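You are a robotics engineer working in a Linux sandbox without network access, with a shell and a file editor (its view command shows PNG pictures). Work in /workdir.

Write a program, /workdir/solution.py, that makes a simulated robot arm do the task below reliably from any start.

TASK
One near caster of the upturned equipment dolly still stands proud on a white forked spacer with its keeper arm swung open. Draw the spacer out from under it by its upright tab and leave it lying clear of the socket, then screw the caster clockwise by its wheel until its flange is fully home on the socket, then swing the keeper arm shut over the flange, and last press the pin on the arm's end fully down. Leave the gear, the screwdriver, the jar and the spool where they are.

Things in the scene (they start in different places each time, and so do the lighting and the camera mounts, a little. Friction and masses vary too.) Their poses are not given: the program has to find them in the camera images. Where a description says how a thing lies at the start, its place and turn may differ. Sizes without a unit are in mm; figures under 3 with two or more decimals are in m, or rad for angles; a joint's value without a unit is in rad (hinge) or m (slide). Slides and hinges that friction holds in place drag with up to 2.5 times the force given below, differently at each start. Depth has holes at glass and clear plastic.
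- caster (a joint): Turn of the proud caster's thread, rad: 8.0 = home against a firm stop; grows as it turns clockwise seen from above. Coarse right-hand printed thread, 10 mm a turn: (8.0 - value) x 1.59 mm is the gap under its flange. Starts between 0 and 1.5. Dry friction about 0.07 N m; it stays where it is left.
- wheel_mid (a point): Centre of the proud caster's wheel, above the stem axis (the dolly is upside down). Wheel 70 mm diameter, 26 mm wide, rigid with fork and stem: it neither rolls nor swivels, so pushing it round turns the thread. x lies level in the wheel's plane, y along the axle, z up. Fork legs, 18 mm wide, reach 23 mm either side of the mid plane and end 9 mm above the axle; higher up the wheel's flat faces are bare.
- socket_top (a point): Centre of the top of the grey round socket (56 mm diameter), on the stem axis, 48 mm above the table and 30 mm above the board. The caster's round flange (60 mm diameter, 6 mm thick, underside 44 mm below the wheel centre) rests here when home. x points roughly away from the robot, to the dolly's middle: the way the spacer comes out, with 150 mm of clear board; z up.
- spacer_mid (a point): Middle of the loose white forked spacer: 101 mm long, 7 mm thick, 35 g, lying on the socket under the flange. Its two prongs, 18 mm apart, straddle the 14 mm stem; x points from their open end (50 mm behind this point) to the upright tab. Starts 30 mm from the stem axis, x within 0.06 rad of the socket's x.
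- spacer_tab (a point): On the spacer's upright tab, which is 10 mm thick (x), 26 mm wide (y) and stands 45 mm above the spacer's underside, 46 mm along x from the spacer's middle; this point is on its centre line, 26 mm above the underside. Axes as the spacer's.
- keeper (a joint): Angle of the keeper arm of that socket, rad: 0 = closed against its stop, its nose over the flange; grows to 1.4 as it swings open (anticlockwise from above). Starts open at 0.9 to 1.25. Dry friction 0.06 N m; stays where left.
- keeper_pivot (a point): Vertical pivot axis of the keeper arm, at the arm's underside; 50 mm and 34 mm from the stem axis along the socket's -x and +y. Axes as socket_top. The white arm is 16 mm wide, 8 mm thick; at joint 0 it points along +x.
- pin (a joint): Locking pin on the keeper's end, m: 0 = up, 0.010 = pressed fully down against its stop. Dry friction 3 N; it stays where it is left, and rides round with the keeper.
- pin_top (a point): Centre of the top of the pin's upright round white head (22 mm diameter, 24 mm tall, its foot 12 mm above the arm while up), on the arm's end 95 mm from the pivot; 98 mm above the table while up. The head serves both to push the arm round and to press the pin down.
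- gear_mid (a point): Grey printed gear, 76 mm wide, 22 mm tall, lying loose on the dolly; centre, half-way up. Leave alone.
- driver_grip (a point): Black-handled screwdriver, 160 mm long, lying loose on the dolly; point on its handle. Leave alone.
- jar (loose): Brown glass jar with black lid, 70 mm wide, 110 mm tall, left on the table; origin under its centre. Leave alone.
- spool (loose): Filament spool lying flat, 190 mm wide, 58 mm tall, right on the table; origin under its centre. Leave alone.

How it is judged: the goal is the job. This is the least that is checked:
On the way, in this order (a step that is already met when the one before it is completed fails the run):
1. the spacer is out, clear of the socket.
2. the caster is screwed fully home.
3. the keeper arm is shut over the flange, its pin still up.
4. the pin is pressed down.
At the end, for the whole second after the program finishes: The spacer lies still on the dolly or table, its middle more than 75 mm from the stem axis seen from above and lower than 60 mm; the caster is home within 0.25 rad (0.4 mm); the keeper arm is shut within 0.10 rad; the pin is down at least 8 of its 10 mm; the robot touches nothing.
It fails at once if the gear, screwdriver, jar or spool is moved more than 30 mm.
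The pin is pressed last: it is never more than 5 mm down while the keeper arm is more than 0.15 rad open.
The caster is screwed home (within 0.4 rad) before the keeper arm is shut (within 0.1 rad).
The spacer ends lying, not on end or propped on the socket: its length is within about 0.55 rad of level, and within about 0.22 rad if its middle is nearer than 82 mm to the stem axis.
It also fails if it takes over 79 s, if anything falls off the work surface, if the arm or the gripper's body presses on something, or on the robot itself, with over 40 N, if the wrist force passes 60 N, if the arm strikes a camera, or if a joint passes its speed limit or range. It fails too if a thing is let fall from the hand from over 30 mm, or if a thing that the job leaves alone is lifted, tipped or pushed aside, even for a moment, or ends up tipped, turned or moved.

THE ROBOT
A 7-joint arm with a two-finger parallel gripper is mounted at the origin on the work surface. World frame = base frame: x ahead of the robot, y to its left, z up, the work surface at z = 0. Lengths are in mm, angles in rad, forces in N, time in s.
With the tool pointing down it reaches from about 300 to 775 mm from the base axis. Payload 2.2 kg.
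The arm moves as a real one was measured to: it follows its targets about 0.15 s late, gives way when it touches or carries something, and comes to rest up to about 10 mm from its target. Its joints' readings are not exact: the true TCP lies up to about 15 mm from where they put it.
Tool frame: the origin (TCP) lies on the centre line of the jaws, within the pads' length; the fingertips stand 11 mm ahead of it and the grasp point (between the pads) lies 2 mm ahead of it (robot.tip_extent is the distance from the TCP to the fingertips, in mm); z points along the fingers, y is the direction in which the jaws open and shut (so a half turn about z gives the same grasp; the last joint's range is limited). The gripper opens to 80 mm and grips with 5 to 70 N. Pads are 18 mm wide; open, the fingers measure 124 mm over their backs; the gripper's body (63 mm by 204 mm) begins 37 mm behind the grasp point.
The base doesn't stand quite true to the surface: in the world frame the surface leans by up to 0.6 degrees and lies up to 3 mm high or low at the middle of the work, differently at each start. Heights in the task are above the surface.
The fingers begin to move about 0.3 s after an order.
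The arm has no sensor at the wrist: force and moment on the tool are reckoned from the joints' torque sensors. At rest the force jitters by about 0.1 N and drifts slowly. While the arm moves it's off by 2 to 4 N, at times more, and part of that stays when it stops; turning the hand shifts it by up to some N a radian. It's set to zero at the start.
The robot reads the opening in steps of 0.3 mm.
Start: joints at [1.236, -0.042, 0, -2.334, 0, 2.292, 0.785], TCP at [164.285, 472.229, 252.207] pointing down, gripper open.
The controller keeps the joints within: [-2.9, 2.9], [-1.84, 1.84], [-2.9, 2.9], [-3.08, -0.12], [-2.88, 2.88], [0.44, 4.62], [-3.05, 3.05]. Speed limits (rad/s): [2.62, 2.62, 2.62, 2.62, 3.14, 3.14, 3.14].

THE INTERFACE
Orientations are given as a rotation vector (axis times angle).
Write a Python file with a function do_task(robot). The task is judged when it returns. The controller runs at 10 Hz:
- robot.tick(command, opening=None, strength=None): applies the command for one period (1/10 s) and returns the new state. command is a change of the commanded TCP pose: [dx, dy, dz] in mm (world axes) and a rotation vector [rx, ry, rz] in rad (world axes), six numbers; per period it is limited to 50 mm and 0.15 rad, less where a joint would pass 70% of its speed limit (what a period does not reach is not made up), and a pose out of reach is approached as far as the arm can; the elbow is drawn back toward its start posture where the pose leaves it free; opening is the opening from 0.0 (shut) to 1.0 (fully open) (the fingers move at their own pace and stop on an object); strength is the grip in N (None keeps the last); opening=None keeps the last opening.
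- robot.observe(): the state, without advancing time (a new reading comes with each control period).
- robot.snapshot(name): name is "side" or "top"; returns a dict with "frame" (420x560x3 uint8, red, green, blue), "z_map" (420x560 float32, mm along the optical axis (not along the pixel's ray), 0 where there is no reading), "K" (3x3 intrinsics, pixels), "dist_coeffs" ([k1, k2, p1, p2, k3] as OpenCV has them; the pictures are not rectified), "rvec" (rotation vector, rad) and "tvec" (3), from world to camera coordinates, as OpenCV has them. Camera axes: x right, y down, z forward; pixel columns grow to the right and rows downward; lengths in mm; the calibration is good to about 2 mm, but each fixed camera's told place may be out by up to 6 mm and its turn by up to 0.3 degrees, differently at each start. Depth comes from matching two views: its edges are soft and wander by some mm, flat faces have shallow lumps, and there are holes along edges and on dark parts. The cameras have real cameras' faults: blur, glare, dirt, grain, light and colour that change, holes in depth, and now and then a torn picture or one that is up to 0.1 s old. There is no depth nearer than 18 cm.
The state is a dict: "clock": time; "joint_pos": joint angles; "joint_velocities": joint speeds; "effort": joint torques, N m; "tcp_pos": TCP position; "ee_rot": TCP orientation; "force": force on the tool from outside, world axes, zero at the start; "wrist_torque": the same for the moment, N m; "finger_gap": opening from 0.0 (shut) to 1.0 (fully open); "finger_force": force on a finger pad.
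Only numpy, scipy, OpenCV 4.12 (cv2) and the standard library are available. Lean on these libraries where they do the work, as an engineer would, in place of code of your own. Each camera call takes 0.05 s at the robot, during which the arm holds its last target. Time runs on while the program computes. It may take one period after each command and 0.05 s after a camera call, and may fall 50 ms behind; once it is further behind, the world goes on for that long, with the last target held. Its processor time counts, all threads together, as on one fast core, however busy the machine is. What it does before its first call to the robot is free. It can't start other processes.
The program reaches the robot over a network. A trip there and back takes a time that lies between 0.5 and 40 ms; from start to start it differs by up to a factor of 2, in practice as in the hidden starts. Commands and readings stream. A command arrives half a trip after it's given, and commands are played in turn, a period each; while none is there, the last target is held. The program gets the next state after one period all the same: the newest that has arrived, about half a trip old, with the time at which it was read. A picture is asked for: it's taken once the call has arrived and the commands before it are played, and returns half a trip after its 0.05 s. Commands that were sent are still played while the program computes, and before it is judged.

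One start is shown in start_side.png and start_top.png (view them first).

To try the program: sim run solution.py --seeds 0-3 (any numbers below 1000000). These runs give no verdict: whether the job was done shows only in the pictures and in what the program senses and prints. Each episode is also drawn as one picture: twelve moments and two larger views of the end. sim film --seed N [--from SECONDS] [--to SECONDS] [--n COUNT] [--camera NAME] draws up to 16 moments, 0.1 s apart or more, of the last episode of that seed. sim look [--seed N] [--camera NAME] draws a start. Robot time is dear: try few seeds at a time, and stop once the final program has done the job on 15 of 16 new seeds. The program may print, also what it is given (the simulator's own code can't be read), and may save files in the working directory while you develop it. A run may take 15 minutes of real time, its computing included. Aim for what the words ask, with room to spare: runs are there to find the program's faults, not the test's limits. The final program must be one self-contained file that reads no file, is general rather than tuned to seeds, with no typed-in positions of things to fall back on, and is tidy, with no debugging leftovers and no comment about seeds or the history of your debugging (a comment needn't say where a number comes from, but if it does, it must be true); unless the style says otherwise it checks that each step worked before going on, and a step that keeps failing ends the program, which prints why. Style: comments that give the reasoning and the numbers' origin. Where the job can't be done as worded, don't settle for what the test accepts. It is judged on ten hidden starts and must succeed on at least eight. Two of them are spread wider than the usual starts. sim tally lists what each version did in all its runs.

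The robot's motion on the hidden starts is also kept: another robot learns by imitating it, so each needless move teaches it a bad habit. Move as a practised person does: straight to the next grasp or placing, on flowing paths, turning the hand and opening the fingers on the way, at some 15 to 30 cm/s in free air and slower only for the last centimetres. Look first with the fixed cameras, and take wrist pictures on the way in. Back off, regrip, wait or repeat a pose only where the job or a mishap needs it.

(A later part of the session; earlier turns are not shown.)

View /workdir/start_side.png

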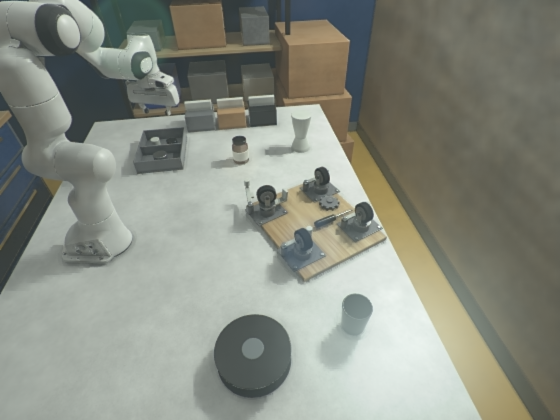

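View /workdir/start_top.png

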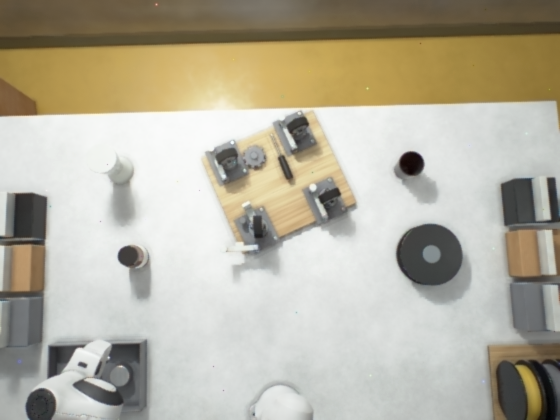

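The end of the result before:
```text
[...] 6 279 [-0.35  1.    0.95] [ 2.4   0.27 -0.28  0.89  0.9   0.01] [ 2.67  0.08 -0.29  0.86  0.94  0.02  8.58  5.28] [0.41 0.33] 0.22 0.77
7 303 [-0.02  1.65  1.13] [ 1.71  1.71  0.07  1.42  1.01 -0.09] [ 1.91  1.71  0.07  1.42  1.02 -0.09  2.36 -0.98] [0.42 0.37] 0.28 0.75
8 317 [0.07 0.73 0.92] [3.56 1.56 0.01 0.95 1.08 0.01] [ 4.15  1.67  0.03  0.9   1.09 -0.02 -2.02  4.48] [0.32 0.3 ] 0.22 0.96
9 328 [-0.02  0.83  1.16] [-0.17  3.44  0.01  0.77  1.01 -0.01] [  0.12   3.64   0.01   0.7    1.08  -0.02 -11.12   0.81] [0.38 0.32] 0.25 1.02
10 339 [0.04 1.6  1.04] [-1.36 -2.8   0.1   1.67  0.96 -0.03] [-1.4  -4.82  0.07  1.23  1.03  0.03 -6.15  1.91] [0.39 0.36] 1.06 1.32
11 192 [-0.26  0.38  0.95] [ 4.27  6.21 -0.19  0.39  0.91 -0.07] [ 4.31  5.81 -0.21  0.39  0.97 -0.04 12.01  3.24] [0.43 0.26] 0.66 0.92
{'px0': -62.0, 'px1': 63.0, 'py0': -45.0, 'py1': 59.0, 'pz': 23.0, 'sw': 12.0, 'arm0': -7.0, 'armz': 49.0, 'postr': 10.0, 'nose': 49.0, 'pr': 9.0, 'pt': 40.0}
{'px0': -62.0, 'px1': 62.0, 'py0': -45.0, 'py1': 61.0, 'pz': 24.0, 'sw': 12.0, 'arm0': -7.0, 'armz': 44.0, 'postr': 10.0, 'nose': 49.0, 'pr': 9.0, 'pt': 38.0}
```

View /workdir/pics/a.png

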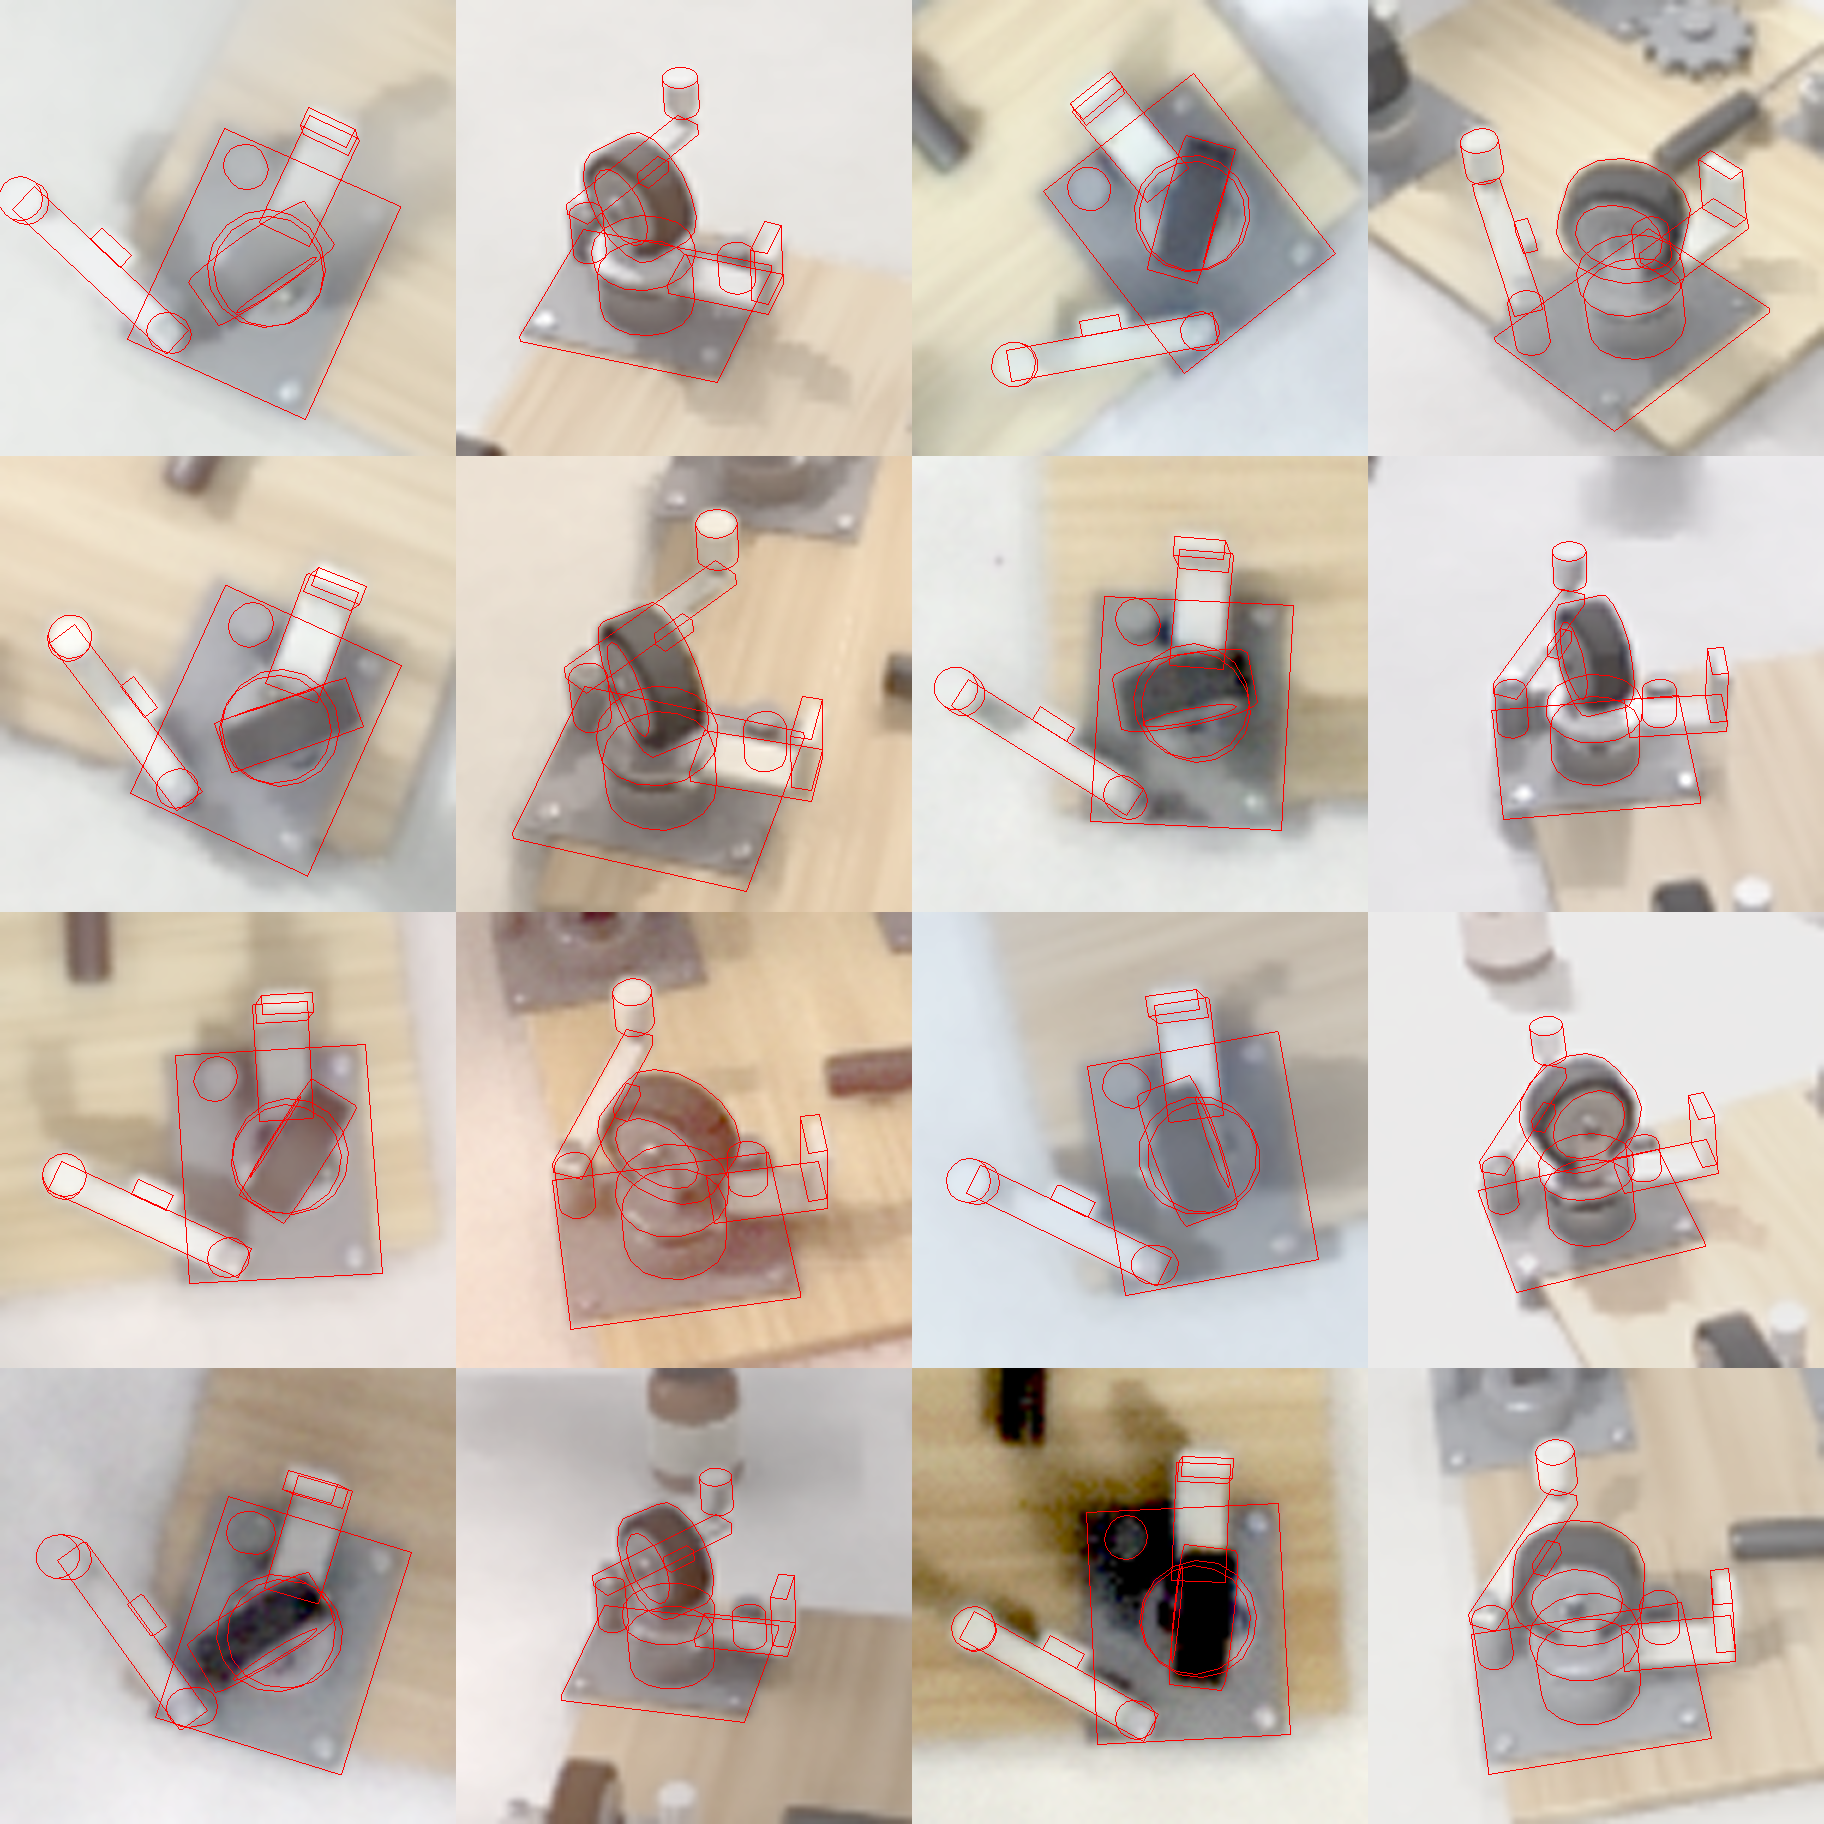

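```bash
cd /workdir; sed -i "s/^G=.*/G=dict(px0=-62,px1=62,py0=-46,py1=57,pz=22,sw=13,arm0=-8,postr=10,nose=50,pr=10,pt=42)/" per.py
cat > exp1_body.py <<'E'
import pickle,os
def orient(psi,lean=0,az=0):
    return Rotation.from_rotvec(lean*np.array([-np.sin(az),np.cos(az),0]))*Rotation.from_euler('z',psi)*Rotation.from_euler('x',np.pi)
def do_task(robot):
    out={'top':[],'side':[],'log':[],'hov':[]}
    for i in range(3):
        for n in ('top','side'): out[n].append(robot.snapshot(n))
    top,side=View(out['top']),View(out['side'])
    f=fit(top,side);o=f['o'];yaw,w,kp,sp=f['x'][2:6]
    out['fit']=(o,f['os'],f['x'])
    s=robot.observe();cp=s['tcp_pos'].copy();cur=[1.236,0]
    def go(p,psi,lean,n,op=None,hold=0,st=None):
        nonlocal cp,cur
        p0=cp.copy();a0=np.array(cur)
        for i in range(1,n+hold+1):
            t=min(i/n,1);t=t*t*(3-2*t)
            q=p0+(p-p0)*t;a=a0+(np.array([psi,lean])-a0)*t
            s=robot.tick(np.r_[q-cp,(orient(*a,yaw)*orient(*cur,yaw).inv()).as_rotvec()],op,st)
            cp=q;cur=a;out['log'].append((cp.copy(),a.copy(),s))
    def snap():
        h={'top':[],'side':[],'state':robot.observe()}
        for i in range(2):
            for n in ('top','side'): h[n].append(robot.snapshot(n))
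        out['hov'].append(h)
    tab=o+rot_z(yaw+sp)@[76,0,85]
    go(tab+rot_z(yaw)@[20,0,80],yaw+np.pi,.3,32,.75,6);snap()
    go(tab+rot_z(yaw)@[14,0,45],yaw+np.pi,.3,6,.75,6);snap()
    go(tab+rot_z(yaw)@[0,0,100],yaw+np.pi,.15,6,1)
    psi=yaw+w+np.pi/2
    go(o+[0,0,180],psi,0,15,1,5);snap()
    go(o+[0,0,125],psi,0,8,1,5)
    go(cp,psi,0,1,0,15,40);snap()
    go(cp,psi-1.57,0,18,0,6);snap()
    for d in ([5,0,0],[-10,0,0],[5,5,0],[0,-10,0],[0,5,4],[0,0,-4]): go(cp+d,psi-1.57,0,3,0,5)
    go(cp,psi-1.57,0,1,1,10)
    k=0
    while os.path.exists(f'/workdir/data/e{k}.pkl'): k+=1
    pickle.dump(out,open(f'/workdir/data/e{k}.pkl','wb'));print(k)
E
cat per.py exp1_body.py > exp1.py; sim run exp1.py --seeds 0; sim run exp1.py --seeds 4; ls pics
python3 - <<'E'
import pickle,numpy as np
from exp1 import *
np.set_printoptions(precision=2,suppress=True,linewidth=220)
d=pickle.load(open('data/e0.pkl','rb'));yaw=d['fit'][2][2]
for cp,a,s in d['log']:
    print('%.2f'%s['clock'],cp.round(0),(s['tcp_pos']-cp).round(1),(Rotation.from_rotvec(s['ee_rot'])*orient(*a,yaw).inv()).as_rotvec(),s['force'].round(1),s['wrist_torque'],'%.1f %.0f'%(s['finger_gap']*80,s['finger_force']),s['joint_pos'][[0,2,6]])
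E
```

```text
seed 0: ran (22.57 s, 0.72 s of it while the program computed)
  peaks (forces smoothed over 0.04 s; joint_speed as a share of its limit): {'wrist_N': 15.23, 'joint_speed': 0.48}
  printed:
    0
seed 0 drawn, picture: /workdir/pics/film_13_0.png
1 run
seed 4: ran (22.53 s, 0.75 s of it while the program computed)
  peaks (forces smoothed over 0.04 s; joint_speed as a share of its limit): {'wrist_N': 21.08, 'joint_speed': 0.57}
  printed:
    1
seed 4 drawn, picture: /workdir/pics/film_14_4.png
1 run
a.png
a0.png
a1.png
a2.png
film_13_0.png
film_14_4.png
look_1.png
1.10 [165. 470. 252.] [-1.2  1.4  0.2] [-0. -0. -0.] [ 0.1 -0.4 -0.1] [-0.08 -0.02  0.04] 79.9 0 [1.24 0.   0.79]
1.20 [169. 466. 251.] [-4.7  5.3  0.9] [-0.   -0.   -0.02] [ 0.4  0.3 -0.1] [ 0.03 -0.09 -0.02] 79.9 0 [ 1.24 -0.    0.79]
1.30 [175. 460. 250.] [-9.  10.4  1.2] [-0.01 -0.01 -0.04] [-2.2  0.5  1.2] [0.09 0.37 0.02] 79.9 0 [ 1.24 -0.    0.78]
1.40 [182. 451. 248.] [-12.2  15.3   0.6] [-0.01 -0.01 -0.05] [-1.6  3.3 -1.4] [ 0.53  0.18 -0.11] 75.4 0 [ 1.23 -0.01  0.76]
1.50 [192. 440. 246.] [-13.7  19.5  -0.6] [-0.02 -0.01 -0.07] [-1.7  3.2 -0.9] [ 0.5   0.22 -0.1 ] 66.1 0 [ 1.22 -0.02  0.72]
1.60 [204. 427. 244.] [-14.6  22.7  -1.1] [-0.03 -0.01 -0.08] [-0.9  2.7 -2.4] [ 0.41  0.02 -0.09] 60.7 0 [ 1.21 -0.04  0.67]
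1.70 [217. 413. 241.] [-15.9  24.9  -0.5] [-0.04 -0.02 -0.1 ] [-3.   0.5 -0.7] [0.08 0.45 0.04] 60.1 0 [ 1.2  -0.06  0.61]
1.80 [231. 396. 238.] [-17.7  26.8   0.5] [-0.05 -0.02 -0.11] [-1.8 -0.5 -1.2] [-0.1   0.22  0.06] 60.1 0 [ 1.18 -0.08  0.53]
1.90 [247. 379. 235.] [-19.6  28.5   1.4] [-0.06 -0.02 -0.12] [-2.2 -0.5 -0.8] [-0.1   0.27  0.07] 60.1 0 [ 1.16 -0.1   0.44]
2.00 [264. 360. 232.] [-21.2  29.8   2. ] [-0.06 -0.02 -0.13] [-4.4  2.1 -2.6] [ 0.33  0.5  -0.05] 60.1 0 [ 1.14 -0.13  0.33]
2.10 [281. 340. 228.] [-22.6  30.8   2.3] [-0.06 -0.02 -0.14] [-4.   0.6 -1.5] [0.07 0.5  0.03] 60.1 0 [ 1.12 -0.16  0.22]
2.20 [300. 320. 224.] [-23.9  31.6   2.7] [-0.06 -0.02 -0.14] [-5.5  3.3 -1.4] [ 0.52  0.7  -0.14] 60.1 0 [ 1.09 -0.2   0.1 ]
2.30 [319. 298. 220.] [-25.2  32.1   3.2] [-0.06 -0.01 -0.15] [-4.6  2.2 -0.9] [ 0.31  0.55 -0.09] 60.1 0 [ 1.06 -0.24 -0.03]
2.40 [339. 276. 217.] [-26.6  32.2   3.9] [-0.06 -0.01 -0.15] [-4.3  1.5 -1.6] [ 0.2   0.46 -0.08] 60.1 0 [ 1.03 -0.27 -0.16]
2.50 [359. 254. 213.] [-28.3  32.    5.7] [-0.06 -0.01 -0.16] [-4.3  1.1 -1.4] [ 0.09  0.45 -0.03] 60.1 0 [ 1.   -0.31 -0.3 ]
2.60 [379. 231. 208.] [-30.6  31.4   8.4] [-0.05 -0.02 -0.16] [-5.2 -0.1 -1.1] [-0.13  0.58  0.05] 60.1 0 [ 0.97 -0.35 -0.45]
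2.70 [399. 209. 204.] [-33.8  30.    9.7] [-0.04 -0.02 -0.16] [-6.   0.1 -1.4] [-0.1   0.67  0.02] 60.1 0 [ 0.94 -0.39 -0.59]
2.80 [419. 187. 200.] [-35.8  29.3  10.5] [-0.04 -0.02 -0.16] [-6.3 -1.7 -0.5] [-0.4   0.77  0.14] 60.1 0 [ 0.9  -0.42 -0.74]
2.90 [438. 165. 196.] [-35.6  29.3  11. ] [-0.03 -0.03 -0.16] [-6.1 -0.6  0.5] [-0.24  0.8   0.06] 60.1 0 [ 0.86 -0.45 -0.89]
3.00 [458. 143. 193.] [-34.7  29.1  10.8] [-0.03 -0.04 -0.16] [-6.2 -1.2 -0.1] [-0.36  0.76  0.1 ] 60.1 0 [ 0.82 -0.47 -1.04]
3.10 [476. 123. 189.] [-34.1  28.3  10.5] [-0.04 -0.05 -0.16] [-6.8 -1.2  0.9] [-0.38  0.95  0.1 ] 60.1 0 [ 0.78 -0.48 -1.18]
3.20 [494. 103. 185.] [-33.3  27.2  10.4] [-0.04 -0.05 -0.15] [-8.7 -1.   0.2] [-0.35  1.16  0.05] 60.1 0 [ 0.73 -0.49 -1.32]
3.30 [511.  84. 182.] [-32.2  25.7  10.4] [-0.04 -0.05 -0.14] [-9.  -1.2 -1.2] [-0.39  1.1   0.05] 60.1 0 [ 0.68 -0.49 -1.45]
3.40 [526.  66. 179.] [-30.7  23.1  10.3] [-0.05 -0.05 -0.14] [-9.9 -1.4  1.4] [-0.41  1.43  0.03] 60.1 0 [ 0.63 -0.49 -1.57]
3.50 [541.  50. 176.] [-29.   20.5  10. ] [-0.05 -0.05 -0.13] [-8.1 -1.7  1.2] [-0.47  1.11  0.03] 60.1 0 [ 0.58 -0.48 -1.68]
3.60 [554.  36. 173.] [-27.1  18.6   9.3] [-0.05 -0.05 -0.12] [-9.8 -5.2 -0.2] [-1.04  1.23  0.28] 60.1 0 [ 0.53 -0.47 -1.77]
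3.70 [565.  23. 171.] [-24.8  16.7   8.2] [-0.05 -0.04 -0.1 ] [-8.2 -3.1  1. ] [-0.7   1.06  0.12] 60.1 0 [ 0.48 -0.45 -1.85]
3.80 [575.  12. 169.] [-22.1  14.2   6.9] [-0.05 -0.04 -0.09] [-9.4 -4.1  2. ] [-0.9   1.32  0.18] 60.1 0 [ 0.42 -0.43 -1.92]
3.90 [583.   3. 167.] [-19.1  11.4   5.5] [-0.05 -0.04 -0.08] [-9.4 -3.6  1.1] [-0.79  1.26  0.12] 60.1 0 [ 0.38 -0.4  -1.98]
4.00 [589.  -3. 166.] [-15.5   8.4   4.2] [-0.04 -0.03 -0.07] [-9.7 -2.6  1.6] [-0.66  1.3   0.04] 60.1 0 [ 0.34 -0.38 -2.03]
4.10 [592.  -7. 165.] [-11.5   5.4   2.9] [-0.04 -0.03 -0.05] [-9.3 -5.1  1.2] [-1.05  1.23  0.23] 60.1 0 [ 0.3  -0.36 -2.07]
4.20 [594.  -9. 165.] [-7.1  2.3  1.5] [-0.03 -0.03 -0.04] [-9.4 -3.9  2.1] [-0.88  1.27  0.14] 60.1 0 [ 0.27 -0.34 -2.09]
4.30 [594.  -9. 165.] [-3.5  0.4  0.4] [-0.02 -0.02 -0.03] [-8.4 -4.7 -0.7] [-0.99  0.89  0.24] 60.1 0 [ 0.25 -0.32 -2.11]
4.40 [594.  -9. 165.] [-1.8  0.9 -0.2] [-0.01 -0.02 -0.02] [-10.6  -5.4  -0.1] [-1.11  1.27  0.29] 60.1 0 [ 0.23 -0.3  -2.11]
4.50 [594.  -9. 165.] [-1.2  2.2 -0.2] [-0.   -0.02 -0.02] [-9.1 -5.6  2.7] [-1.19  1.24  0.34] 60.1 0 [ 0.21 -0.29 -2.11]
4.60 [594.  -9. 165.] [-0.9  2.8 -0.4] [ 0.   -0.02 -0.02] [-9.7 -5.2  2.5] [-1.16  1.33  0.31] 60.1 0 [ 0.2  -0.28 -2.11]
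4.70 [594.  -9. 165.] [-0.8  2.7 -0.8] [ 0.   -0.02 -0.01] [-10.3  -4.6   2.6] [-1.05  1.43  0.26] 60.1 0 [ 0.19 -0.26 -2.11]
4.80 [594.  -9. 165.] [-0.7  2.4 -1.1] [ 0.   -0.02 -0.01] [-10.5  -4.9   1.5] [-1.1   1.37  0.27] 60.1 0 [ 0.18 -0.25 -2.11]
5.17 [593.  -8. 163.] [0.2 1.9 1.1] [ 0.01 -0.02 -0.01] [-10.7  -5.7   1.9] [-1.2   1.41  0.32] 60.1 0 [ 0.16 -0.22 -2.11]
5.27 [592.  -8. 156.] [1.1 1.8 7.4] [ 0.01 -0.02 -0.  ] [-10.   -5.9   2.4] [-1.26  1.34  0.34] 60.1 0 [ 0.15 -0.22 -2.11]
5.37 [591.  -7. 148.] [ 1.8  1.8 14.3] [ 0.01 -0.02 -0.  ] [-9.8 -4.3  3.7] [-1.01  1.4   0.23] 60.1 0 [ 0.15 -0.21 -2.11]
5.47 [590.  -7. 139.] [ 0.7  1.7 17.3] [ 0.01 -0.01  0.  ] [-9.6 -3.5  3.2] [-0.87  1.31  0.18] 60.1 0 [ 0.14 -0.2  -2.11]
5.57 [588.  -6. 133.] [-1.6  1.7 15.2] [0.01 0.01 0.  ] [-9.3 -5.4  2.2] [-1.14  1.18  0.35] 60.1 0 [ 0.13 -0.19 -2.11]
5.67 [588.  -6. 130.] [-2.8  1.9  8.8] [0.01 0.01 0.  ] [-6.5 -5.5  2.6] [-1.2   0.77  0.39] 60.1 0 [ 0.12 -0.18 -2.11]
5.77 [588.  -6. 130.] [-3.3  2.3  2.5] [0.01 0.01 0.  ] [-10.5  -3.7   1.9] [-0.91  1.36  0.21] 60.1 0 [ 0.11 -0.17 -2.11]
5.87 [588.  -6. 130.] [-3.1  2.4  0.5] [0.02 0.01 0.01] [-8.7 -3.5  1.9] [-0.88  1.04  0.22] 60.1 0 [ 0.1  -0.16 -2.11]
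5.97 [588.  -6. 130.] [-2.9  2.3  0.3] [0.02 0.01 0.01] [-8.8 -5.4  2.4] [-1.16  1.1   0.35] 60.1 0 [ 0.09 -0.15 -2.11]
6.07 [588.  -6. 130.] [-2.8  2.1  0. ] [0.02 0.01 0.01] [-8.7 -3.9  1.7] [-0.92  1.04  0.23] 60.1 0 [ 0.09 -0.14 -2.11]
6.17 [588.  -6. 130.] [-2.7  2.1 -0.2] [0.02 0.01 0.01] [-8.6 -3.6  1.2] [-0.89  0.97  0.21] 60.1 0 [ 0.08 -0.13 -2.1 ]
6.27 [588.  -6. 130.] [-2.7  2.1 -0.5] [0.02 0.01 0.01] [-8.5 -4.4  0.7] [-0.97  0.93  0.28] 60.1 0 [ 0.07 -0.13 -2.1 ]
6.64 [587.  -6. 134.] [-1.7  1.6 -4.9] [0.02 0.02 0.01] [-8.8 -4.   2. ] [-0.95  1.1   0.24] 60.1 0 [ 0.06 -0.11 -2.1 ]
6.74 [585.  -5. 144.] [  1.3   0.6 -14.9] [0.03 0.05 0.01] [-10.   -3.8   1.4] [-0.91  1.23  0.21] 60.1 0 [ 0.06 -0.11 -2.09]
6.84 [582.  -3. 158.] [  6.4  -0.4 -24.6] [0.04 0.07 0.01] [-9.6 -4.7 -1.3] [-1.02  1.03  0.25] 60.1 0 [ 0.06 -0.11 -2.09]
6.94 [579.  -2. 171.] [ 11.1  -0.9 -28.1] [0.04 0.08 0.01] [-9.6 -6.   0.7] [-1.25  1.23  0.32] 64.6 0 [ 0.06 -0.1  -2.08]
7.04 [576.  -1. 181.] [ 12.6  -0.7 -23.7] [0.04 0.08 0.01] [-9.6 -4.9  2.5] [-1.11  1.38  0.21] 73.9 0 [ 0.06 -0.1  -2.06]
7.14 [575.  -0. 185.] [ 10.2   0.1 -12.4] [0.04 0.06 0.01] [-9.6 -4.   1. ] [-0.91  1.26  0.1 ] 79.3 0 [ 0.06 -0.09 -2.05]
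7.24 [575.   0. 185.] [ 6.6  0.8 -1.3] [0.03 0.04 0.01] [-7.6 -4.7 -0.3] [-0.97  0.83  0.19] 79.9 0 [ 0.06 -0.08 -2.03]
7.34 [572.   1. 185.] [5.  0.2 2.6] [0.03 0.03 0.03] [-9.9 -5.8  1.1] [-1.17  1.33  0.19] 79.9 0 [ 0.06 -0.08 -2.03]
7.44 [568.   3. 185.] [ 6.1 -1.2  0.8] [0.03 0.03 0.05] [-8.3 -6.2  0.1] [-1.23  1.06  0.24] 79.9 0 [ 0.06 -0.08 -2.01]
7.54 [563.   5. 184.] [ 9.1 -2.6 -2.5] [0.04 0.04 0.07] [-8.8 -3.8  0.3] [-0.87  1.19  0.07] 79.9 0 [ 0.06 -0.08 -1.99]
7.64 [557.   8. 184.] [12.1 -3.6 -4.5] [0.04 0.04 0.08] [-7.7 -4.   0.4] [-0.88  1.04  0.09] 79.9 0 [ 0.06 -0.07 -1.96]
7.74 [551.  11. 183.] [14.4 -4.1 -4.6] [0.04 0.05 0.1 ] [-8.  -3.4  1. ] [-0.77  1.13  0.05] 79.9 0 [ 0.06 -0.07 -1.92]
7.84 [544.  14. 183.] [15.6 -4.1 -4. ] [0.04 0.05 0.11] [-8.1 -3.8  1.5] [-0.85  1.19  0.07] 79.9 0 [ 0.07 -0.07 -1.86]
7.94 [537.  17. 182.] [15.9 -3.8 -3.6] [0.04 0.05 0.11] [-9.8 -5.1  0.4] [-1.03  1.4   0.15] 79.9 0 [ 0.08 -0.07 -1.8 ]
8.04 [531.  20. 182.] [15.6 -3.6 -3.5] [0.04 0.05 0.11] [-6.4 -2.   0.6] [-0.5   0.87  0.02] 79.9 0 [ 0.09 -0.07 -1.74]
8.14 [524.  23. 181.] [14.9 -3.3 -3.7] [0.04 0.05 0.11] [-8.5 -2.1  0.7] [-0.51  1.25 -0.01] 79.9 0 [ 0.1  -0.07 -1.68]
8.24 [518.  26. 181.] [13.8 -3.  -3.8] [0.03 0.05 0.11] [-8.6 -3.7  0.2] [-0.76  1.27  0.1 ] 79.9 0 [ 0.1  -0.07 -1.61]
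8.34 [513.  28. 181.] [12.3 -2.5 -3.9] [0.03 0.05 0.1 ] [-7.9 -3.2  0.5] [-0.66  1.17  0.07] 79.9 0 [ 0.11 -0.07 -1.55]
8.44 [510.  30. 180.] [10.2 -1.9 -3.9] [0.03 0.05 0.08] [-7.5 -2.   0.2] [-0.46  1.11  0.01] 79.9 0 [ 0.12 -0.07 -1.5 ]
8.54 [507.  31. 180.] [ 7.7 -1.2 -3.8] [0.02 0.04 0.06] [-7.7 -0.1  0.1] [-0.14  1.19 -0.11] 79.9 0 [ 0.12 -0.07 -1.45]
8.64 [506.  31. 180.] [ 4.7 -0.4 -3.7] [0.02 0.04 0.04] [-7.9 -0.9  1.2] [-0.27  1.28 -0.05] 79.9 0 [ 0.13 -0.07 -1.41]
8.74 [506.  31. 180.] [ 2.3  0.1 -3.4] [0.01 0.03 0.02] [-6.7 -0.8 -0.6] [-0.22  0.99 -0.03] 79.9 0 [ 0.13 -0.07 -1.38]
8.84 [506.  31. 180.] [ 1.3  0.2 -3.1] [0.01 0.03 0.01] [-7.2 -0.8 -0.1] [-0.22  1.12 -0.04] 79.9 0 [ 0.13 -0.07 -1.37]
8.94 [506.  31. 180.] [ 1.2  0.2 -2.9] [0.01 0.03 0.01] [-7.6 -1.3 -0. ] [-0.31  1.21 -0.02] 79.9 0 [ 0.13 -0.07 -1.37]
9.04 [506.  31. 180.] [ 1.3  0.3 -2.9] [0.01 0.03 0.01] [-8.1 -2.4 -0.3] [-0.5   1.28  0.03] 79.9 0 [ 0.13 -0.07 -1.37]
9.14 [506.  31. 180.] [ 1.3  0.5 -2.9] [0.01 0.02 0.01] [-8.  -2.3 -0.3] [-0.5   1.27  0.04] 79.9 0 [ 0.13 -0.07 -1.37]
9.51 [506.  31. 178.] [ 1.3  0.9 -0.6] [0.01 0.02 0.01] [-7.4 -2.1  0.5] [-0.48  1.2   0.05] 79.9 0 [ 0.13 -0.07 -1.36]
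9.61 [506.  31. 172.] [1.  0.9 5.3] [0.01 0.02 0.01] [-7.9 -2.7  0.9] [-0.56  1.31  0.05] 79.9 0 [ 0.13 -0.07 -1.36]
9.71 [506.  31. 163.] [-0.3  1.  12.4] [0.01 0.02 0.01] [-7.5 -3.1 -0.1] [-0.62  1.17  0.09] 79.9 0 [ 0.13 -0.07 -1.36]
9.81 [506.  31. 153.] [-2.7  1.  18.5] [0.01 0.02 0.01] [-5.9 -2.3  2.3] [-0.5   1.01  0.05] 79.9 0 [ 0.13 -0.07 -1.36]
9.91 [506.  31. 143.] [-4.7  1.  21.1] [0.01 0.02 0.01] [-7.1 -1.5  2.8] [-0.38  1.25  0.01] 79.9 0 [ 0.13 -0.07 -1.36]
10.01 [506.  31. 134.] [-5.5  0.9 19.6] [0.01 0.02 0.01] [-9.2 -1.2 -1. ] [-0.28  1.41 -0.06] 79.9 0 [ 0.13 -0.07 -1.36]
10.11 [506.  31. 128.] [-5.5  0.9 14.9] [0.01 0.02 0.01] [-8.3 -0.5  2. ] [-0.2   1.44 -0.08] 79.9 0 [ 0.13 -0.07 -1.36]
10.21 [506.  31. 125.] [-5.2  0.9  8. ] [0.01 0.02 0.01] [-8.4 -2.2 -0.9] [-0.47  1.32  0.01] 79.9 0 [ 0.13 -0.06 -1.36]
10.31 [506.  31. 125.] [-4.9  0.8  2. ] [0.   0.02 0.01] [-7.2 -1.8  0.8] [-0.4   1.23 -0.  ] 79.9 0 [ 0.13 -0.06 -1.36]
10.41 [506.  31. 125.] [-4.6  0.8  0.3] [0.   0.02 0.01] [-7.8 -0.7  0.2] [-0.21  1.28 -0.07] 79.9 0 [ 0.13 -0.06 -1.36]
10.51 [506.  31. 125.] [-4.2  0.8  0.5] [0.   0.02 0.01] [-7.8  0.2 -0. ] [-0.06  1.26 -0.13] 79.9 0 [ 0.12 -0.06 -1.36]
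10.61 [506.  31. 125.] [-4.2  0.9  0.5] [0.01 0.02 0.01] [-7.7 -0.2  0.2] [-0.11  1.24 -0.1 ] 79.9 0 [ 0.12 -0.06 -1.36]
10.71 [506.  31. 125.] [-4.2  0.9  0.5] [0.01 0.02 0.01] [-7.7 -0.4  0.5] [-0.15  1.25 -0.08] 79.9 0 [ 0.12 -0.06 -1.36]
10.81 [506.  31. 125.] [-4.2  0.9  0.5] [0.01 0.02 0.01] [-7.8 -0.4  0.8] [-0.14  1.3  -0.08] 79.9 0 [ 0.12 -0.05 -1.36]
10.91 [506.  31. 125.] [-4.2  1.   0.5] [0.01 0.02 0.01] [-7.7 -0.2  0.8] [-0.12  1.31 -0.08] 79.9 0 [ 0.12 -0.05 -1.36]
11.01 [506.  31. 125.] [-4.2  1.   0.5] [0.01 0.02 0.01] [-7.6 -0.2  0.2] [-0.13  1.24 -0.09] 79.9 0 [ 0.12 -0.05 -1.36]
11.11 [506.  31. 125.] [-4.2  1.   0.5] [0.01 0.02 0.01] [-8.  -0.6  0. ] [-0.18  1.28 -0.08] 75.4 0 [ 0.12 -0.05 -1.36]
11.21 [506.  31. 125.] [-4.2  1.   0.5] [0.01 0.02 0.01] [-8.1 -0.6 -0.2] [-0.18  1.3  -0.07] 66.1 0 [ 0.12 -0.05 -1.36]
11.31 [506.  31. 125.] [-4.2  1.1  0.4] [0.01 0.02 0.01] [-8.6 -0.7 -0.4] [-0.21  1.36 -0.07] 56.2 0 [ 0.11 -0.05 -1.36]
11.41 [506.  31. 125.] [-4.2  1.1  0.4] [0.01 0.02 0.01] [-8.7 -0.7 -0.4] [-0.18  1.39 -0.09] 46.4 0 [ 0.11 -0.05 -1.36]
11.51 [506.  31. 125.] [-4.2  1.1  0.4] [0.01 0.02 0.01] [-8.6 -0.6 -0.7] [-0.2   1.37 -0.08] 36.2 0 [ 0.11 -0.05 -1.36]
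11.61 [506.  31. 125.] [-3.3  1.6  0.8] [0.01 0.01 0.01] [-4.7  1.1 -7.9] [ 0.21  0.74 -0.03] 27.2 37 [ 0.11 -0.05 -1.36]
11.71 [506.  31. 125.] [-3.3  1.9  0.5] [0.01 0.01 0.01] [-6.9 -0.6  1.8] [-0.07  1.3   0.04] 27.2 37 [ 0.11 -0.04 -1.36]
11.81 [506.  31. 125.] [-3.3  2.1  0.5] [0.01 0.01 0.01] [-7.  -1.5  0.7] [-0.35  1.34  0.03] 27.2 37 [ 0.11 -0.04 -1.36]
11.91 [506.  31. 125.] [-3.3  2.   0.5] [0.01 0.01 0.01] [-6.3 -1.2  0.7] [-0.25  1.22  0.05] 27.2 37 [ 0.11 -0.04 -1.36]
12.01 [506.  31. 125.] [-3.3  2.   0.5] [0.01 0.01 0.01] [-6.3 -1.3  0.6] [-0.25  1.2   0.07] 27.2 37 [ 0.11 -0.04 -1.36]
12.11 [506.  31. 125.] [-3.3  2.   0.5] [0.01 0.01 0.01] [-6.4 -1.2  0.9] [-0.25  1.23  0.06] 27.2 37 [ 0.11 -0.04 -1.36]
12.21 [506.  31. 125.] [-3.3  2.   0.5] [0.01 0.01 0.01] [-6.5 -1.3  0.6] [-0.24  1.21  0.07] 27.2 37 [ 0.11 -0.04 -1.36]
12.31 [506.  31. 125.] [-3.3  2.   0.5] [0.01 0.01 0.01] [-6.8 -0.9  0.8] [-0.2   1.26  0.04] 27.2 37 [ 0.11 -0.04 -1.36]
12.68 [506.  31. 125.] [-3.3  2.   0.5] [0.01 0.01 0.02] [-6.7 -0.8  1.1] [-0.19  1.26  0.03] 27.2 37 [ 0.1  -0.04 -1.36]
12.78 [506.  31. 125.] [-3.3  2.   0.5] [0.01 0.01 0.06] [-5.6  0.7  0.8] [ 0.09  1.05 -0.  ] 27.2 37 [ 0.1  -0.04 -1.36]
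12.88 [506.  31. 125.] [-3.2  2.   0.5] [0.01 0.01 0.1 ] [-5.3 -1.2 -0.9] [-0.21  0.88  0.14] 27.2 37 [ 0.1  -0.04 -1.34]
12.97 [506.  31. 125.] [-3.   2.   0.5] [0.01 0.01 0.14] [-2.4 -0.2 -3.7] [0.03 0.29 0.19] 27.2 37 [ 0.1  -0.04 -1.3 ]
13.07 [506.  31. 125.] [-2.7  2.2  0.5] [0.01 0.01 0.18] [-2.3  3.3 -2.8] [0.7  0.28 0.06] 27.2 38 [ 0.1  -0.04 -1.24]
13.18 [506.  31. 125.] [-2.2  2.8  0.3] [0.01 0.01 0.22] [-2.6  2.5 -3.9] [0.52 0.28 0.07] 27.2 38 [ 0.11 -0.04 -1.17]
13.28 [506.  31. 125.] [-1.5  3.1  0.2] [0.01 0.01 0.25] [-0.9  0.4 -5. ] [ 0.21 -0.07  0.26] 27.2 38 [ 0.11 -0.04 -1.07]
13.38 [506.  31. 125.] [-0.8  3.5  0.1] [0.01 0.   0.27] [ 0.4  4.8 -6.2] [ 1.02 -0.35  0.07] 27.2 38 [ 0.11 -0.05 -0.97]
13.47 [506.  31. 125.] [ 0.1  3.8 -0.1] [0.01 0.   0.28] [ 2.3  4.1 -5.6] [ 0.97 -0.65  0.14] 27.2 38 [ 0.13 -0.06 -0.85]
13.57 [506.  31. 125.] [ 1.   4.  -0.3] [0.   0.   0.29] [ 4.7  2.8 -5.9] [ 0.83 -1.03  0.24] 27.2 37 [ 0.14 -0.07 -0.73]
13.68 [506.  31. 125.] [ 1.9  4.2 -0.5] [0.   0.   0.29] [ 5.2  4.2 -6.5] [ 1.12 -1.14  0.2 ] 27.2 37 [ 0.16 -0.08 -0.6 ]
13.78 [506.  31. 125.] [ 2.9  4.1 -0.7] [-0.   -0.    0.29] [ 6.9  5.2 -5.3] [ 1.42 -1.38  0.15] 26.9 37 [ 0.17 -0.1  -0.48]
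13.88 [506.  31. 125.] [ 3.8  4.  -0.8] [-0.   -0.    0.27] [ 9.   7.1 -7.3] [ 1.77 -1.85  0.04] 26.9 37 [ 0.18 -0.11 -0.36]
13.97 [506.  31. 125.] [ 4.8  3.7 -1. ] [-0.   -0.    0.25] [ 9.6  4.3 -5.3] [ 1.42 -1.91  0.16] 26.9 37 [ 0.19 -0.12 -0.24]
14.07 [506.  31. 125.] [ 5.5  3.5 -1.2] [-0.   -0.01  0.22] [12.   2.8 -9.2] [ 1.13 -2.42  0.13] 26.9 37 [ 0.2  -0.13 -0.14]
14.18 [506.  31. 125.] [ 6.2  3.1 -1.3] [-0.   -0.01  0.19] [13.2  1.8 -8.3] [ 0.95 -2.69  0.1 ] 26.9 37 [ 0.21 -0.14 -0.04]
14.28 [506.  31. 125.] [ 6.8  2.8 -1.4] [-0.   -0.01  0.15] [ 13.9   0.6 -11.6] [ 0.7  -2.88  0.11] 26.9 37 [ 0.22 -0.14  0.04]
14.38 [506.  31. 125.] [ 7.2  2.4 -1.6] [-0.   -0.01  0.1 ] [14.2  0.9 -8.6] [ 0.88 -2.92  0.07] 26.9 37 [ 0.22 -0.15  0.1 ]
14.47 [506.  31. 125.] [ 7.5  2.3 -1.6] [-0.   -0.01  0.06] [15.1  0.3 -9.3] [ 0.81 -3.1   0.02] 26.9 37 [ 0.22 -0.15  0.14]
14.57 [506.  31. 125.] [ 7.6  2.2 -1.7] [-0.   -0.01  0.04] [14.  -0.3 -9.6] [ 0.66 -2.94  0.1 ] 26.9 37 [ 0.22 -0.15  0.16]
14.68 [506.  31. 125.] [ 7.7  2.2 -1.7] [-0.   -0.01  0.03] [ 15.4   0.2 -10.9] [ 0.65 -3.19  0.02] 26.9 37 [ 0.22 -0.15  0.17]
14.78 [506.  31. 125.] [ 7.7  2.2 -1.7] [-0.   -0.01  0.03] [ 15.   -0.1 -10.7] [ 0.61 -3.16  0.03] 26.9 37 [ 0.22 -0.15  0.17]
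14.88 [506.  31. 125.] [ 7.7  2.2 -1.7] [-0.   -0.01  0.02] [ 15.2  -0.9 -10.1] [ 0.48 -3.17  0.04] 26.9 37 [ 0.22 -0.15  0.17]
14.97 [506.  31. 125.] [ 7.7  2.2 -1.7] [-0.   -0.01  0.02] [ 15.2  -0.2 -10.3] [ 0.63 -3.15  0.03] 26.9 37 [ 0.22 -0.15  0.18]
15.34 [508.  31. 125.] [ 6.5  2.1 -1.7] [-0.   -0.01  0.02] [14.6 -0.4 -9.7] [ 0.67 -3.05  0.08] 26.9 37 [ 0.22 -0.15  0.18]
15.44 [510.  31. 125.] [ 4.2  2.2 -1.7] [-0.   -0.01  0.02] [13.2 -0.7 -9.6] [ 0.58 -2.79  0.09] 26.9 37 [ 0.22 -0.15  0.18]
15.54 [511.  31. 125.] [ 3.2  2.2 -1.7] [-0.   -0.01  0.02] [10.7 -1.4 -8.6] [ 0.47 -2.24  0.08] 26.9 37 [ 0.21 -0.14  0.18]
15.64 [511.  31. 125.] [ 3.4  2.2 -1.7] [-0.   -0.01  0.02] [11.6 -0.8 -8.4] [ 0.56 -2.35 -0.03] 26.9 37 [ 0.21 -0.14  0.18]
15.74 [511.  31. 125.] [ 3.5  2.1 -1.7] [ 0.   -0.01  0.02] [11.5 -0.5 -7.4] [ 0.6  -2.29 -0.05] 26.9 37 [ 0.21 -0.13  0.18]
15.84 [511.  31. 125.] [ 3.5  2.1 -1.7] [ 0.   -0.01  0.02] [10.1 -0.5 -7.1] [ 0.54 -2.05 -0.02] 26.9 37 [ 0.2  -0.13  0.18]
15.94 [511.  31. 125.] [ 3.6  2.  -1.8] [ 0.   -0.01  0.02] [10.   0.6 -6.8] [ 0.67 -2.   -0.04] 26.9 37 [ 0.2  -0.13  0.18]
16.04 [511.  31. 125.] [ 3.6  2.  -1.8] [ 0.   -0.01  0.01] [ 9.7  0.  -6. ] [ 0.59 -1.96 -0.04] 26.9 37 [ 0.19 -0.12  0.18]
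16.14 [509.  31. 125.] [ 6.3  2.  -1.8] [ 0.   -0.01  0.01] [ 9.   0.3 -5.6] [ 0.58 -1.81 -0.02] 26.9 37 [ 0.19 -0.12  0.18]
16.24 [504.  31. 125.] [11.1  1.9 -1.8] [ 0.   -0.01  0.01] [ 9.3  0.  -3.9] [ 0.54 -1.87 -0.02] 26.9 37 [ 0.18 -0.12  0.18]
16.34 [501.  31. 125.] [13.5  1.9 -1.9] [ 0.01 -0.01  0.01] [ 8.9 -0.6 -1. ] [ 0.42 -1.82  0.02] 26.9 37 [ 0.18 -0.11  0.18]
16.44 [501.  31. 125.] [13.4  1.9 -2. ] [ 0.01 -0.01  0.01] [10.2 -0.6 -0.9] [ 0.36 -2.08 -0.01] 26.9 37 [ 0.18 -0.11  0.18]
16.54 [501.  31. 125.] [13.3  1.8 -2. ] [ 0.01 -0.01  0.01] [12.  -0.4 -1.7] [ 0.35 -2.45 -0.05] 26.9 37 [ 0.18 -0.11  0.18]
16.64 [501.  31. 125.] [13.3  1.8 -2. ] [ 0.01 -0.01  0.01] [11.4 -0.1 -1.8] [ 0.37 -2.34 -0.04] 26.9 37 [ 0.17 -0.1   0.18]
16.74 [501.  31. 125.] [13.3  1.8 -2. ] [ 0.01 -0.01  0.01] [11.3 -0.1 -2.1] [ 0.34 -2.32 -0.04] 26.9 37 [ 0.17 -0.1   0.18]
16.84 [501.  31. 125.] [13.3  1.7 -2. ] [ 0.01 -0.01  0.01] [11.6 -0.3 -2.3] [ 0.31 -2.37 -0.03] 26.9 37 [ 0.17 -0.1   0.18]
16.94 [503.  33. 125.] [12.   0.5 -2. ] [ 0.01 -0.01  0.01] [11.6 -0.6 -2.4] [ 0.25 -2.41 -0.03] 26.9 37 [ 0.16 -0.1   0.18]
17.04 [505.  35. 125.] [ 9.6 -1.9 -2. ] [ 0.01 -0.01  0.01] [11.7 -1.5 -1.7] [ 0.05 -2.43 -0.02] 26.9 37 [ 0.16 -0.09  0.19]
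17.14 [506.  36. 125.] [ 8.4 -3.  -1.9] [ 0.01 -0.01  0.01] [11.6 -3.1 -2.2] [-0.31 -2.38 -0.02] 26.9 38 [ 0.16 -0.09  0.19]
17.24 [506.  36. 125.] [ 8.4 -2.8 -1.9] [ 0.01 -0.01  0.01] [11.  -4.5 -3.3] [-0.61 -2.29  0.03] 26.9 38 [ 0.16 -0.09  0.19]
17.34 [506.  36. 125.] [ 8.4 -2.8 -1.9] [ 0.01 -0.01  0.01] [11.2 -4.8 -3.6] [-0.66 -2.32  0.02] 26.9 38 [ 0.16 -0.09  0.19]
17.44 [506.  36. 125.] [ 8.4 -2.8 -1.9] [ 0.01 -0.01  0.01] [11.  -5.2 -3.4] [-0.73 -2.29  0.03] 26.9 38 [ 0.15 -0.08  0.2 ]
17.54 [506.  36. 125.] [ 8.4 -2.8 -1.9] [ 0.01 -0.01  0.01] [10.8 -5.5 -3.5] [-0.79 -2.24  0.04] 26.9 38 [ 0.15 -0.08  0.2 ]
17.64 [506.  36. 125.] [ 8.5 -2.8 -1.9] [ 0.01 -0.01  0.01] [10.5 -5.6 -3.9] [-0.84 -2.18  0.07] 26.9 38 [ 0.15 -0.08  0.2 ]
17.74 [506.  34. 125.] [ 8.5 -0.2 -2. ] [ 0.01 -0.01  0.01] [10.  -5.2 -3.6] [-0.76 -2.11  0.06] 26.9 38 [ 0.15 -0.08  0.2 ]
17.84 [506.  29. 125.] [ 8.5  4.4 -2. ] [ 0.01 -0.01  0.01] [ 9.8 -2.4 -2.9] [-0.11 -2.04  0.04] 26.9 37 [ 0.14 -0.08  0.2 ]
17.94 [506.  26. 125.] [ 8.5  6.7 -2. ] [ 0.01 -0.01  0.01] [10.4  0.7 -2.2] [ 0.71 -2.11 -0.05] 26.9 37 [ 0.14 -0.07  0.2 ]
18.04 [506.  26. 125.] [ 8.6  6.5 -2. ] [ 0.01 -0.01  0.01] [11.2  2.6 -0.8] [ 1.22 -2.21 -0.14] 26.9 37 [ 0.14 -0.07  0.2 ]
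18.14 [506.  26. 125.] [ 8.6  6.4 -2. ] [ 0.01 -0.01  0.01] [11.2  2.8 -1. ] [ 1.21 -2.19 -0.13] 26.9 37 [ 0.13 -0.07  0.2 ]
18.24 [506.  26. 125.] [ 8.6  6.4 -2. ] [ 0.01 -0.01  0.01] [10.4  2.3 -1.3] [ 1.1  -2.06 -0.07] 26.9 37 [ 0.13 -0.06  0.2 ]
18.34 [506.  26. 125.] [ 8.6  6.4 -2. ] [ 0.01 -0.01  0.01] [10.9  1.5 -1.6] [ 0.93 -2.15 -0.09] 26.9 37 [ 0.13 -0.06  0.2 ]
18.44 [506.  26. 125.] [ 8.6  6.4 -2. ] [ 0.01 -0.01  0.01] [10.8  1.3 -1. ] [ 0.91 -2.15 -0.09] 26.9 37 [ 0.13 -0.06  0.2 ]
18.54 [506.  28. 126.] [ 8.6  5.1 -3. ] [ 0.01 -0.01  0.01] [11.1  1.4 -0.6] [ 0.93 -2.19 -0.1 ] 26.9 37 [ 0.12 -0.06  0.2 ]
18.64 [506.  30. 128.] [ 8.6  2.7 -4.9] [ 0.01 -0.01  0.01] [10.8  0.3 -1.9] [ 0.63 -2.17 -0.09] 26.9 37 [ 0.12 -0.06  0.2 ]
18.74 [506.  31. 129.] [ 8.6  1.6 -5.9] [ 0.01 -0.01  0.01] [10.3 -1.4 -3.9] [ 0.16 -2.11 -0.05] 26.9 37 [ 0.12 -0.06  0.2 ]
18.84 [506.  31. 129.] [ 8.6  1.6 -5.8] [ 0.01 -0.01  0.01] [10.5 -2.1 -4.7] [-0.03 -2.12 -0.08] 26.9 37 [ 0.12 -0.06  0.2 ]
18.94 [506.  31. 129.] [ 8.6  1.7 -5.8] [ 0.01 -0.01  0.01] [11.2 -2.8 -4.6] [-0.11 -2.25 -0.1 ] 26.9 37 [ 0.12 -0.06  0.2 ]
19.04 [506.  31. 129.] [ 8.6  1.7 -5.8] [ 0.01 -0.01  0.01] [11.3 -2.8 -4.6] [-0.12 -2.25 -0.11] 26.9 37 [ 0.12 -0.06  0.2 ]
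19.14 [506.  31. 129.] [ 8.6  1.7 -5.8] [ 0.01 -0.01  0.01] [11.2 -2.8 -4.6] [-0.09 -2.24 -0.12] 26.9 37 [ 0.12 -0.05  0.2 ]
19.24 [506.  31. 129.] [ 8.6  1.7 -5.8] [ 0.01 -0.01  0.01] [11.2 -2.6 -4.6] [-0.09 -2.26 -0.11] 26.9 37 [ 0.12 -0.05  0.2 ]
19.34 [506.  31. 128.] [ 8.6  1.7 -4.8] [ 0.01 -0.01  0.01] [11.1 -2.6 -4.7] [-0.1  -2.22 -0.13] 26.9 37 [ 0.12 -0.05  0.2 ]
19.44 [506.  31. 126.] [ 8.6  1.7 -2.9] [ 0.01 -0.01  0.01] [11.2 -2.7 -4.6] [-0.12 -2.26 -0.11] 26.9 37 [ 0.12 -0.05  0.2 ]
19.54 [506.  31. 125.] [ 8.6  1.7 -1.8] [ 0.01 -0.01  0.01] [11.5 -2.5 -4.3] [-0.07 -2.28 -0.13] 26.9 37 [ 0.11 -0.05  0.2 ]
19.64 [506.  31. 125.] [ 8.6  1.7 -1.9] [ 0.01 -0.01  0.01] [11.5 -2.2 -3.9] [-0.03 -2.31 -0.14] 26.9 37 [ 0.11 -0.05  0.2 ]
19.74 [506.  31. 125.] [ 8.6  1.6 -1.9] [ 0.01 -0.01  0.01] [11.5 -2.2 -3.6] [-0.02 -2.29 -0.14] 26.9 37 [ 0.11 -0.05  0.2 ]
19.84 [506.  31. 125.] [ 8.6  1.6 -1.9] [ 0.01 -0.01  0.01] [11.6 -2.2 -3.5] [-0.01 -2.29 -0.14] 26.9 37 [ 0.11 -0.05  0.2 ]
19.94 [506.  31. 125.] [ 8.6  1.6 -1.9] [ 0.01 -0.01  0.01] [11.5 -2.2 -3.4] [-0.02 -2.28 -0.14] 26.9 37 [ 0.11 -0.05  0.2 ]
20.04 [506.  31. 125.] [ 8.6  1.6 -1.9] [ 0.01 -0.01  0.01] [11.6 -2.1 -3.2] [-0.   -2.28 -0.13] 26.9 37 [ 0.11 -0.04  0.2 ]
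20.14 [506.  31. 125.] [ 8.6  1.6 -1.9] [ 0.01 -0.01  0.01] [11.5 -2.1 -3.1] [ 0.02 -2.29 -0.12] 26.9 37 [ 0.11 -0.04  0.2 ]
20.24 [506.  31. 125.] [ 8.6  1.6 -1.9] [ 0.01 -0.01  0.01] [11.5 -2.1 -3. ] [-0.   -2.29 -0.13] 26.9 37 [ 0.11 -0.04  0.2 ]
20.34 [506.  31. 125.] [ 8.6  1.6 -1.9] [ 0.01 -0.01  0.01] [11.6 -2.2 -2.9] [-0.   -2.3  -0.13] 26.9 37 [ 0.11 -0.04  0.2 ]
20.44 [506.  31. 125.] [ 7.7  0.6 -2.5] [ 0.01 -0.01  0.01] [ 5.6 -2.  -0.4] [-0.43 -0.94 -0.21] 31.7 0 [ 0.1  -0.04  0.2 ]
20.54 [506.  31. 125.] [ 5.7  2.7 -2.9] [ 0.01 -0.01  0.01] [2.3 0.4 2.4] [-0.01 -0.32 -0.2 ] 40.7 2 [ 0.1  -0.04  0.21]
20.64 [506.  31. 125.] [ 3.9  4.7 -2.6] [ 0.01 -0.01  0.01] [ 4.3 -0.6 -1. ] [-0.25 -0.78 -0.2 ] 50.6 0 [ 0.1  -0.03  0.21]
20.74 [506.  31. 125.] [ 3.4  3.5 -3. ] [ 0.01 -0.    0.01] [ 3.9 -1.2  0.7] [-0.21 -0.66 -0.16] 60.7 0 [ 0.1  -0.03  0.21]
20.84 [506.  31. 125.] [ 3.2  2.  -3.2] [ 0.01 -0.    0.  ] [ 3.  -2.5  0.1] [-0.45 -0.53 -0.1 ] 70.6 0 [ 0.1  -0.03  0.21]
20.94 [506.  31. 125.] [ 3.2  1.6 -3.2] [ 0.01 -0.    0.  ] [ 2.4 -1.6 -1.1] [-0.36 -0.45 -0.09] 78.4 0 [ 0.1  -0.03  0.21]
21.04 [506.  31. 125.] [ 3.2  1.5 -3.2] [ 0.01 -0.    0.  ] [ 2.5 -1.6 -0.7] [-0.36 -0.46 -0.1 ] 79.9 0 [ 0.1  -0.03  0.21]
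21.14 [506.  31. 125.] [ 3.2  1.5 -3.2] [ 0.01 -0.    0.  ] [ 2.5 -1.6 -0.5] [-0.33 -0.46 -0.09] 79.9 0 [ 0.1  -0.03  0.21]
```

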